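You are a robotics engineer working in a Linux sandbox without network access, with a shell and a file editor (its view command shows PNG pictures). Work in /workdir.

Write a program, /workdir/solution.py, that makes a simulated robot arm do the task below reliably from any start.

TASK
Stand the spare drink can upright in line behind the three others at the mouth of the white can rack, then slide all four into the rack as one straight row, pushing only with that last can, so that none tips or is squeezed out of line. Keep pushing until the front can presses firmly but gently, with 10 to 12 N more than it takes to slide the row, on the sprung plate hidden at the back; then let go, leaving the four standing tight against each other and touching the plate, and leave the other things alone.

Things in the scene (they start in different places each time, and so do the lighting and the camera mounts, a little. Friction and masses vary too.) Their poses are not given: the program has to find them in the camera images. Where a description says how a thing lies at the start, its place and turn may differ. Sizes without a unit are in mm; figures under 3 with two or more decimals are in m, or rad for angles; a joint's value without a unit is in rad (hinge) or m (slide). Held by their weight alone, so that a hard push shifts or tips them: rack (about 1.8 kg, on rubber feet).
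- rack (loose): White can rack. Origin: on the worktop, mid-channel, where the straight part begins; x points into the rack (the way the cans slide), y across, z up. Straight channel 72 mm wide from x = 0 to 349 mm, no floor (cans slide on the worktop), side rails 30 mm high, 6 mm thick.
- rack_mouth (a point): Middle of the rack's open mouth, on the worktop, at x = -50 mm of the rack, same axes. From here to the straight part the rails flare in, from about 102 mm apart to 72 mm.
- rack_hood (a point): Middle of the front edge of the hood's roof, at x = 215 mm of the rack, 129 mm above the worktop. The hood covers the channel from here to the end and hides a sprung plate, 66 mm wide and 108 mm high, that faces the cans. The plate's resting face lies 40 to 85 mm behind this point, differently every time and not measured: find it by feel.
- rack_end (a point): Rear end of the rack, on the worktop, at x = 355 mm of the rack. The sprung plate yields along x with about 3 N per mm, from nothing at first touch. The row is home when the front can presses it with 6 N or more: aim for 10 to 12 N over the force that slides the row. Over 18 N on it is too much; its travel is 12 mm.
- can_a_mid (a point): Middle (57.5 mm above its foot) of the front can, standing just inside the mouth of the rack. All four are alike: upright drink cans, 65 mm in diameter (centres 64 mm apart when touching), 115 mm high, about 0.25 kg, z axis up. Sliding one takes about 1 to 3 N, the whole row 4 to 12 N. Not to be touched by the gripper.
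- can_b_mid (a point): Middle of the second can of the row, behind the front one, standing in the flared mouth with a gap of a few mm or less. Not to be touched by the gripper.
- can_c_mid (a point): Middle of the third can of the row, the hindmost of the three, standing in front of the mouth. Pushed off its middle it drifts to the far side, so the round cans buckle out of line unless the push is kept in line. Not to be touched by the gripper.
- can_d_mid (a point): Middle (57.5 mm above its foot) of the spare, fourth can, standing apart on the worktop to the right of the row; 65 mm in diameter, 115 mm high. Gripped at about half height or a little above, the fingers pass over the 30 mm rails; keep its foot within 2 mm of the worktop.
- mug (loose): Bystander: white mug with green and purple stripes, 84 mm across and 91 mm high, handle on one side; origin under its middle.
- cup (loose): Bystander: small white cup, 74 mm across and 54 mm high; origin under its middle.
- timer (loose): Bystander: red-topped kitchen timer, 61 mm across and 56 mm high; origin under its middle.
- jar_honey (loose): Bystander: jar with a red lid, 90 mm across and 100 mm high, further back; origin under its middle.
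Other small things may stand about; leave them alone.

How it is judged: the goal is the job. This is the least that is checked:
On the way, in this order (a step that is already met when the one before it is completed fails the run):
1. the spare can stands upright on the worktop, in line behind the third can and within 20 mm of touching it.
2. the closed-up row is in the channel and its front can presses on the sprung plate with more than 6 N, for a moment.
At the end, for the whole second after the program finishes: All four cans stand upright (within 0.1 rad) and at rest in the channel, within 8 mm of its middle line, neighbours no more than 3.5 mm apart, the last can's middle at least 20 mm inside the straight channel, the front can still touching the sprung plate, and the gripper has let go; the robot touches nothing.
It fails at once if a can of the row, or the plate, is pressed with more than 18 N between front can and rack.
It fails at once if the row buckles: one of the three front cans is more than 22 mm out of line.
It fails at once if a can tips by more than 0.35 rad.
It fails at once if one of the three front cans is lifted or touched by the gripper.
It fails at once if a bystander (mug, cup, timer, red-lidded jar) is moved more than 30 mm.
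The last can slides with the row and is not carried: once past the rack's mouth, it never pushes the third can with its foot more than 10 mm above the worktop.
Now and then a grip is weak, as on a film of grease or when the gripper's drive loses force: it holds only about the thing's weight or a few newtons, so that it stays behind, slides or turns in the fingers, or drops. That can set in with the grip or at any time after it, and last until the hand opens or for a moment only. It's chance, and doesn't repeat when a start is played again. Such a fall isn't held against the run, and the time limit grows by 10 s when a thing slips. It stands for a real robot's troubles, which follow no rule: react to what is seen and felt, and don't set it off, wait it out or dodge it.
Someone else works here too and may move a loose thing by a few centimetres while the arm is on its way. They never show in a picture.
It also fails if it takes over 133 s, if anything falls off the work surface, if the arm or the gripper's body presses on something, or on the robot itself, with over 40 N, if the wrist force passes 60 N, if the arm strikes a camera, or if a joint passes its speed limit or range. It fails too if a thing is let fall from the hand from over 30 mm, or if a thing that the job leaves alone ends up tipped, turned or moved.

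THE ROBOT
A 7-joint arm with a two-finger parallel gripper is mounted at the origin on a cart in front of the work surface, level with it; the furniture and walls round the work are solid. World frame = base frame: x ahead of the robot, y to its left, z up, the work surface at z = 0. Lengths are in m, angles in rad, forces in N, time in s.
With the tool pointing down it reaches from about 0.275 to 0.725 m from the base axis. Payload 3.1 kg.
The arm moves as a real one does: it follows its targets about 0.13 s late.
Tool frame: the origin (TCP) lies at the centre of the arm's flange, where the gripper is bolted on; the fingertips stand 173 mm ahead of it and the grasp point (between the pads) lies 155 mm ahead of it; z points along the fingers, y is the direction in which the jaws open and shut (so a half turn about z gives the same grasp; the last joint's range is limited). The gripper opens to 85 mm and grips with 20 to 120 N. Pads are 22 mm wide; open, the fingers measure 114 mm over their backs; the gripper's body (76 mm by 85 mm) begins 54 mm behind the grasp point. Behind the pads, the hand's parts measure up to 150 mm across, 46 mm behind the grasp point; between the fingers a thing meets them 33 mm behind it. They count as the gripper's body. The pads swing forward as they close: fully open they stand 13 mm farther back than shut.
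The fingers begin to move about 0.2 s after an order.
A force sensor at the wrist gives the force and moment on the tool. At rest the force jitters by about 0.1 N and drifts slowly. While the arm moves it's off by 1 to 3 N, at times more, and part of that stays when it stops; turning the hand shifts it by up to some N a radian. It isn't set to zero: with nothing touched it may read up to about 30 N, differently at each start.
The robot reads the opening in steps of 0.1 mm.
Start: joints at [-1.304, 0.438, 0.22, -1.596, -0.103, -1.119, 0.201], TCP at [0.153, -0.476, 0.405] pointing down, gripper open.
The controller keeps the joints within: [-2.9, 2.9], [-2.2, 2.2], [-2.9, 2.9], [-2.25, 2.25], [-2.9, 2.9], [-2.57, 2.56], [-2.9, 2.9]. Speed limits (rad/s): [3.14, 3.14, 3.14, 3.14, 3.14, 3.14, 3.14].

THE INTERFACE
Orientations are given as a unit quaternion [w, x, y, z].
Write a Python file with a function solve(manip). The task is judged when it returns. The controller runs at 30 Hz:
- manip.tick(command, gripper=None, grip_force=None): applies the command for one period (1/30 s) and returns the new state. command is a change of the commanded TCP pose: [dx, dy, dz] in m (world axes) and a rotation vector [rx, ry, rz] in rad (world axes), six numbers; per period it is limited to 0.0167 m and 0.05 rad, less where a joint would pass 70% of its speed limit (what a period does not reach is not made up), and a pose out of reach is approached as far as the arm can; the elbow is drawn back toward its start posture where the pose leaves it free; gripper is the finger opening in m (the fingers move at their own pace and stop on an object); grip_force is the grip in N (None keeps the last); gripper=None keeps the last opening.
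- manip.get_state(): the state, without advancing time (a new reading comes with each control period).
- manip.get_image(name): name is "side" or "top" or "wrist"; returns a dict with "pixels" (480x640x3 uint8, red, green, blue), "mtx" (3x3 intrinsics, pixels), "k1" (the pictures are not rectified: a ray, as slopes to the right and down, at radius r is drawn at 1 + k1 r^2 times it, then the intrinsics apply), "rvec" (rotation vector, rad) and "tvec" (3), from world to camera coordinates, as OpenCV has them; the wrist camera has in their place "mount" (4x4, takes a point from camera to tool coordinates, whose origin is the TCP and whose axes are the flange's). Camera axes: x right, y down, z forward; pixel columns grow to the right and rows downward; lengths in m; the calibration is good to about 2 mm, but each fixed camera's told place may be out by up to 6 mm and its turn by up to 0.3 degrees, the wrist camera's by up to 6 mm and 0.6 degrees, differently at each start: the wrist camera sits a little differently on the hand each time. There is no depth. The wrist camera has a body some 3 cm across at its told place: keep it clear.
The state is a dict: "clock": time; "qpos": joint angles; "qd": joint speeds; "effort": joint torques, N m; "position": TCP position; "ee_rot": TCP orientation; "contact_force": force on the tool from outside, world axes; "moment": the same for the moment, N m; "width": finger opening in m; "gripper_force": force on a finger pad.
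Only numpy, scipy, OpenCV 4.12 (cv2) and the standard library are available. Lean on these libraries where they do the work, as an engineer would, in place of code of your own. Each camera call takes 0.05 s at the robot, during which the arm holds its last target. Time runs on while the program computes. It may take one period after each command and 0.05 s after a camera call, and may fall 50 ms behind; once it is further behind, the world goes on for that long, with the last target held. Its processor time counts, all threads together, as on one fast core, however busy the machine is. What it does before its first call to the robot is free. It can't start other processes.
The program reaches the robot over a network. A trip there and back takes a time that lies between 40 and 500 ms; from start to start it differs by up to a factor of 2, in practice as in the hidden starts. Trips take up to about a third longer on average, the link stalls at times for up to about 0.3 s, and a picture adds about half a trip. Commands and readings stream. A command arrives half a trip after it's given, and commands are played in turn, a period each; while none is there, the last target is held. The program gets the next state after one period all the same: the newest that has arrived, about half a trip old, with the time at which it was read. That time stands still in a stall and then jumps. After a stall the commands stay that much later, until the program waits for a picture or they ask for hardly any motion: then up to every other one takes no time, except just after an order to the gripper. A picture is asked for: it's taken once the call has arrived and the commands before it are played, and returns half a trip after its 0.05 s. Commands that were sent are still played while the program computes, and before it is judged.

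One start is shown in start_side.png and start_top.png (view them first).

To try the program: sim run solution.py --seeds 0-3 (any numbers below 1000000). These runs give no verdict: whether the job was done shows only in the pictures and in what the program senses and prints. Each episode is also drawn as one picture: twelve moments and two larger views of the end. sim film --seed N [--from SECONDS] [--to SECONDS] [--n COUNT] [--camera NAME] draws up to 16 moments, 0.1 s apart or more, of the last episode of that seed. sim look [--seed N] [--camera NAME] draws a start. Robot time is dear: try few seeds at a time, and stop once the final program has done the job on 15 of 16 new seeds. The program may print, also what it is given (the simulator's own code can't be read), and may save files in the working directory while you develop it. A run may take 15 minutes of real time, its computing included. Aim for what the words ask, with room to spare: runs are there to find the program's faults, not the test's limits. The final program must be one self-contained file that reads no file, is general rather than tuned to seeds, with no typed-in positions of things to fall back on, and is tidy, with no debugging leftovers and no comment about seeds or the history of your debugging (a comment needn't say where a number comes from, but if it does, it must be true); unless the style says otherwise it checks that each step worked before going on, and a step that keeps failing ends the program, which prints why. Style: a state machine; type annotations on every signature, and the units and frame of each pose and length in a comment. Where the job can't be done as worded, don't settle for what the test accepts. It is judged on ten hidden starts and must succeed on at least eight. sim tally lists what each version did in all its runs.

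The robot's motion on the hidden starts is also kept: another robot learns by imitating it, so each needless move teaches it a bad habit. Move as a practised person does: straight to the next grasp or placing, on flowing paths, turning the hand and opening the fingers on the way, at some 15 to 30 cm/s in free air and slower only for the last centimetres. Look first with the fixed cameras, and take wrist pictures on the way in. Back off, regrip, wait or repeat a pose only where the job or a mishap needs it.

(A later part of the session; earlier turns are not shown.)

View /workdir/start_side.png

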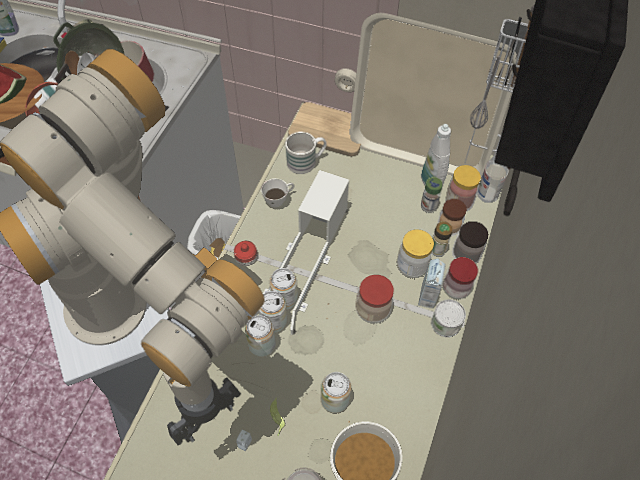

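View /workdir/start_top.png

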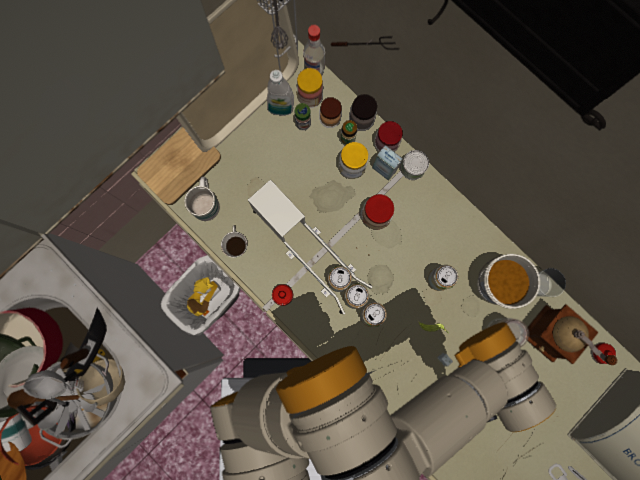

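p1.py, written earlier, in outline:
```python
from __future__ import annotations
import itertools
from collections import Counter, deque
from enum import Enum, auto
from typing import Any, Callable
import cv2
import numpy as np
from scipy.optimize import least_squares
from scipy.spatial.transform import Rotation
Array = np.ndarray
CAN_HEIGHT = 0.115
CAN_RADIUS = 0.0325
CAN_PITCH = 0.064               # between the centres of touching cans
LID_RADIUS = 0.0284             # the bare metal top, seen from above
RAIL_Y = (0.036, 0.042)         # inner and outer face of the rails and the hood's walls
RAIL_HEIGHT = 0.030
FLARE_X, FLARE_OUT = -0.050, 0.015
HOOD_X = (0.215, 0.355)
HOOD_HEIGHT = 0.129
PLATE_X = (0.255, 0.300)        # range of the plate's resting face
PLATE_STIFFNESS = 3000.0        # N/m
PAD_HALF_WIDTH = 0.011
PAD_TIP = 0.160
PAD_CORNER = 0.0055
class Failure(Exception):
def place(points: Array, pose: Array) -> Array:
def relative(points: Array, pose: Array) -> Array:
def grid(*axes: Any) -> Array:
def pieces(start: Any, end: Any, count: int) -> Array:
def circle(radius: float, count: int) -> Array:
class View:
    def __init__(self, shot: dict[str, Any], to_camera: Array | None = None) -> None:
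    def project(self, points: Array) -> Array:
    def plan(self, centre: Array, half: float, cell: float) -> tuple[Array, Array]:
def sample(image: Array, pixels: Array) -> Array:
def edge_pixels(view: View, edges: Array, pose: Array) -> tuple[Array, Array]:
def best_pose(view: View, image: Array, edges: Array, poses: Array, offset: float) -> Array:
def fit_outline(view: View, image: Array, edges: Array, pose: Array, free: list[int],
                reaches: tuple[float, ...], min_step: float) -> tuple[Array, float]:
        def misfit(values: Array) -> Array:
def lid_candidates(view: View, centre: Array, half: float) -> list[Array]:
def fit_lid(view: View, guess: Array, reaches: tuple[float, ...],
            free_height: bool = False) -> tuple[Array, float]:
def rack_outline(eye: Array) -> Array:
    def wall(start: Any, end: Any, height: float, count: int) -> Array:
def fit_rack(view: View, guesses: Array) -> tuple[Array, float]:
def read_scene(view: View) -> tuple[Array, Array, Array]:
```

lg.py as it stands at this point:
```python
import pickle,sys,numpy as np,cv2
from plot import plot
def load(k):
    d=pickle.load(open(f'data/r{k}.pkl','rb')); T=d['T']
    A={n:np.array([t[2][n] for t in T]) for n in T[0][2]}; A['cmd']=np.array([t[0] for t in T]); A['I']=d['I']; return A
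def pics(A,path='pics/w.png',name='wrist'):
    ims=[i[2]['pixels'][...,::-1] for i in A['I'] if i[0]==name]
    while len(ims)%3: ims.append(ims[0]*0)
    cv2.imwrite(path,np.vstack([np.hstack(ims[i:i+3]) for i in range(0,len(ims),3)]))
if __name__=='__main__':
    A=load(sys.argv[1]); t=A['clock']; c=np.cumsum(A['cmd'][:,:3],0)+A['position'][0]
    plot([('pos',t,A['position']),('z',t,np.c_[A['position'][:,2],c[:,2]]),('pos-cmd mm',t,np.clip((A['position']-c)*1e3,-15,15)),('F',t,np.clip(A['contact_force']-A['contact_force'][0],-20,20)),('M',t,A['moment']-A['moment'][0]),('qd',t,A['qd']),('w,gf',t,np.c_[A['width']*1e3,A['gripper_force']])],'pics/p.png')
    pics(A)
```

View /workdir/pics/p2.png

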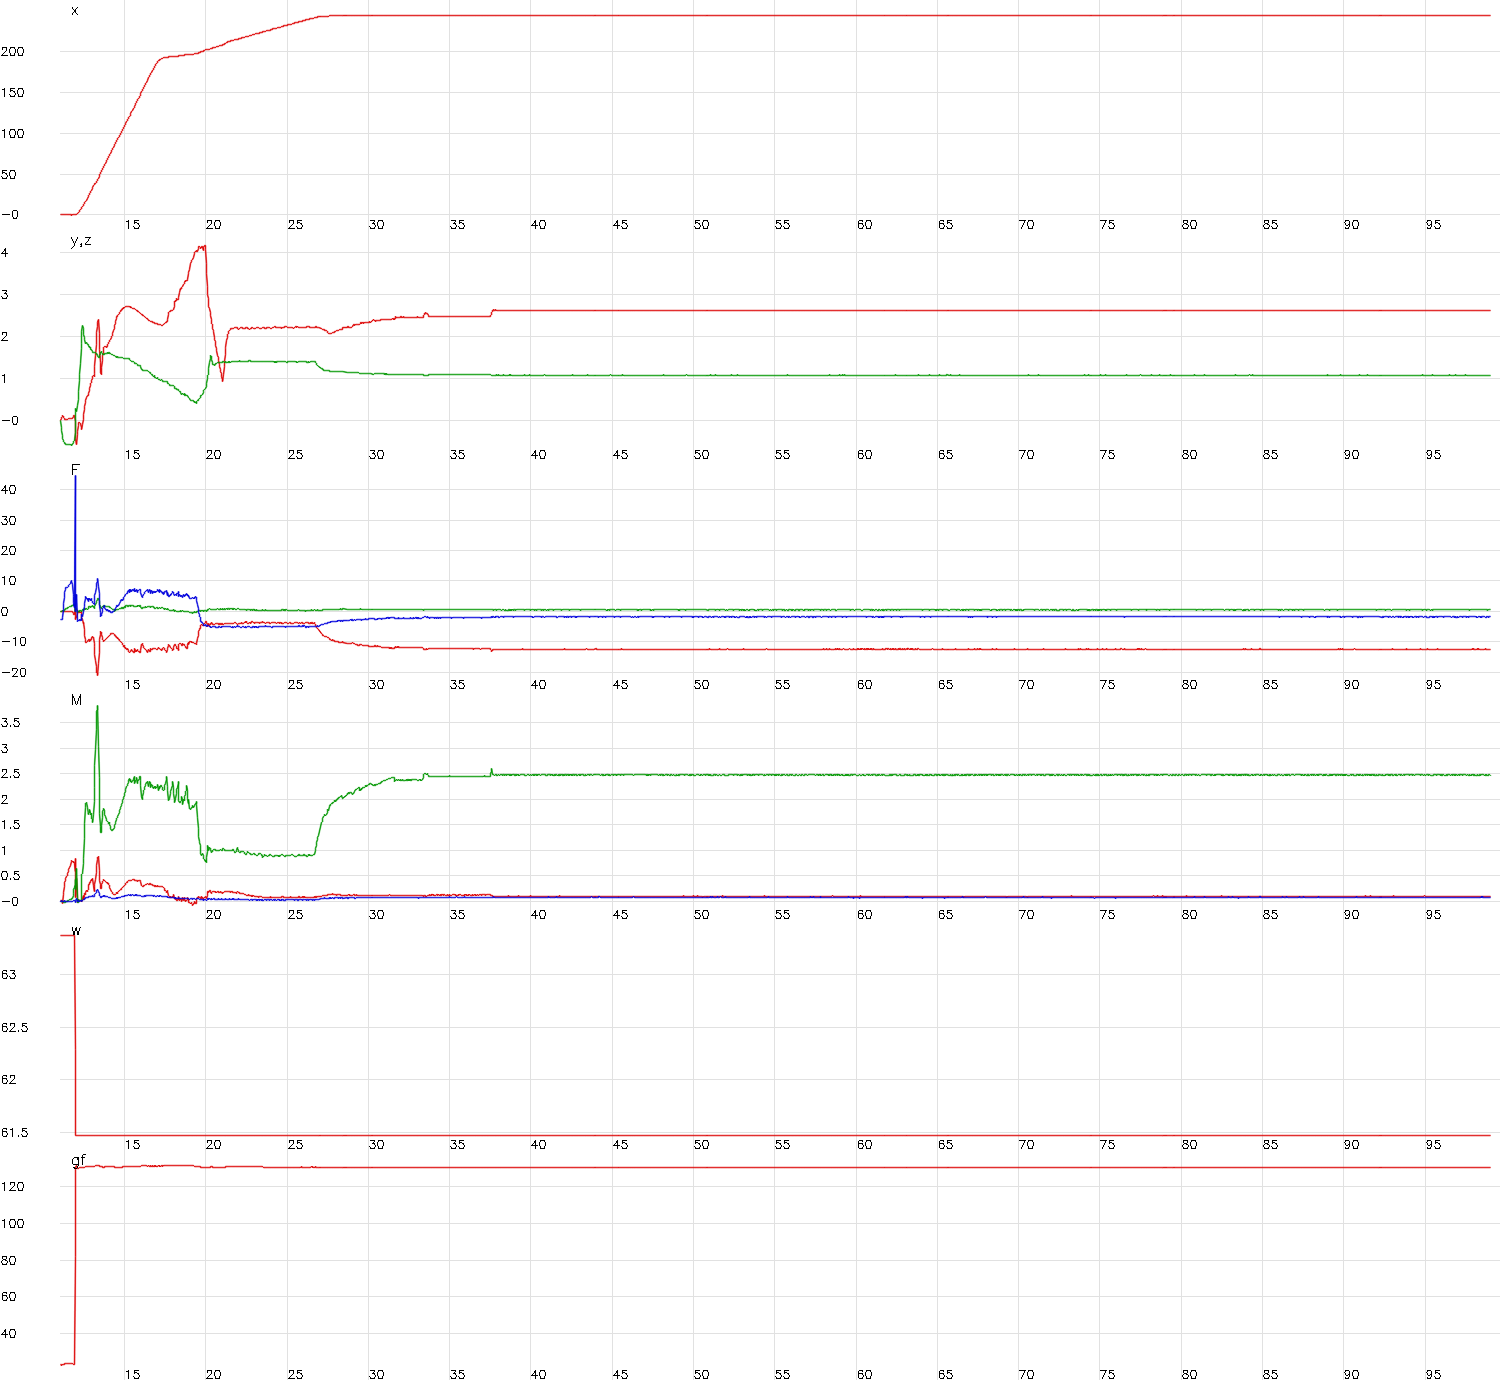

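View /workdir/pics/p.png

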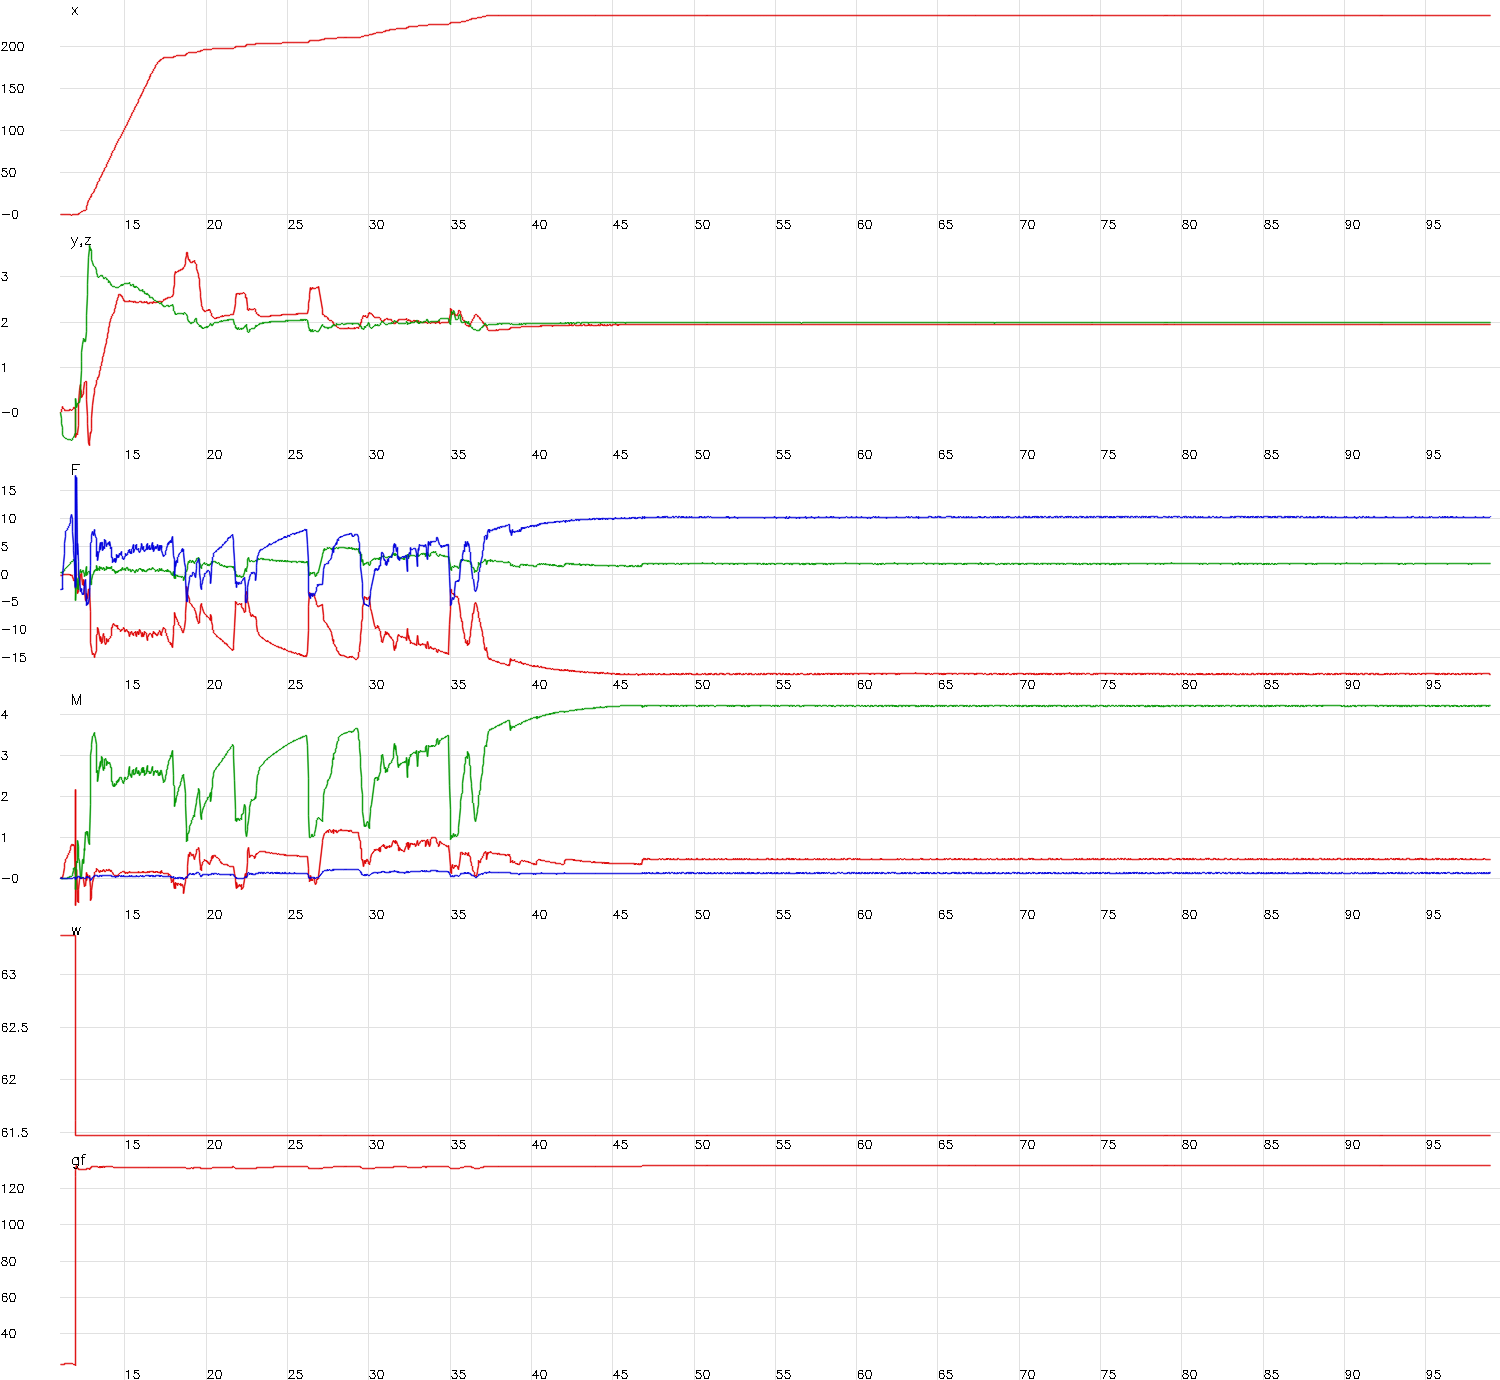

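```bash
cd /workdir; cat > t9.py <<'E'
from p1 import *; from lg import load,plot
np.set_printoptions(precision=2,suppress=True,linewidth=200)
def views(k):
    A=load(k); M=None; out=[]
    for n,i,im,s in A['I']:
        if n!='wrist': continue
        if M is None: M=calibrate_mount(im,s['width'])
        T=np.eye(4); T[:3,:3]=Rotation.from_quat(s['ee_rot'],scalar_first=True).as_matrix(); T[:3,3]=s['position']
        out.append((View(im,np.linalg.inv(T@M)),T,s))
    return out
if __name__=='__main__':
  V=views(1); pan=[]
  for v,T,c in [(V[0][0],V[0][1],(0,.115)),(V[1][0],V[1][1],(0,V[1][1][2,3]-.2422+.115)),(V[1][0],V[1][1],(.088,.115)),(V[2][0],V[2][1],(.062,.115))]:
    g=np.r_[T[:2,3]+T[:2,0]*c[0],c[1]]; g=lid_candidates(v,g,.04)[0]; l,sh=fit_lid(v,g,(12,5,3)); print((np.linalg.inv(T)@np.r_[l,1])[:3]*1e3,sh,(v.eye-l)*1e3)
    a=np.linspace(-np.pi,np.pi,360)+np.arctan2(*(v.eye-l)[1::-1]); r=np.arange(.022,.036,.00005)
    P=l+np.stack([np.outer(r,np.cos(a)),np.outer(r,np.sin(a)),np.outer(r,0*a)],-1); im=np.clip(np.nan_to_num(sample(v.blue,v.project(P)),nan=.2)*400+180,0,255).astype('u1')
    rgb=cv2.remap((255*(v.bright/255)**.6).astype('u1'),v.project(P).astype('f4'),None,1)
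    im=cv2.resize(np.hstack([im,rgb]),None,fx=2,fy=1); im[::20,::8]=255; im[120,::2]=0; pan.append(im)
  cv2.imwrite('pics/o.png',np.vstack(pan))
E
python3 t9.py
```

View /workdir/pics/o.png

```text
[ -0.14  -3.11 195.  ] 0.6944444444444444 [ 62.53  58.36 162.02]
[  0.68  -0.26 127.2 ] 0.2777777777777778 [60.02 60.05 94.34]
[ 84.6   -0.68 147.49] 0.3333333333333333 [ -7.85  10.68 114.61]
[ 62.2    2.72 127.11] 0.4027777777777778 [10.44 26.91 93.92]
```

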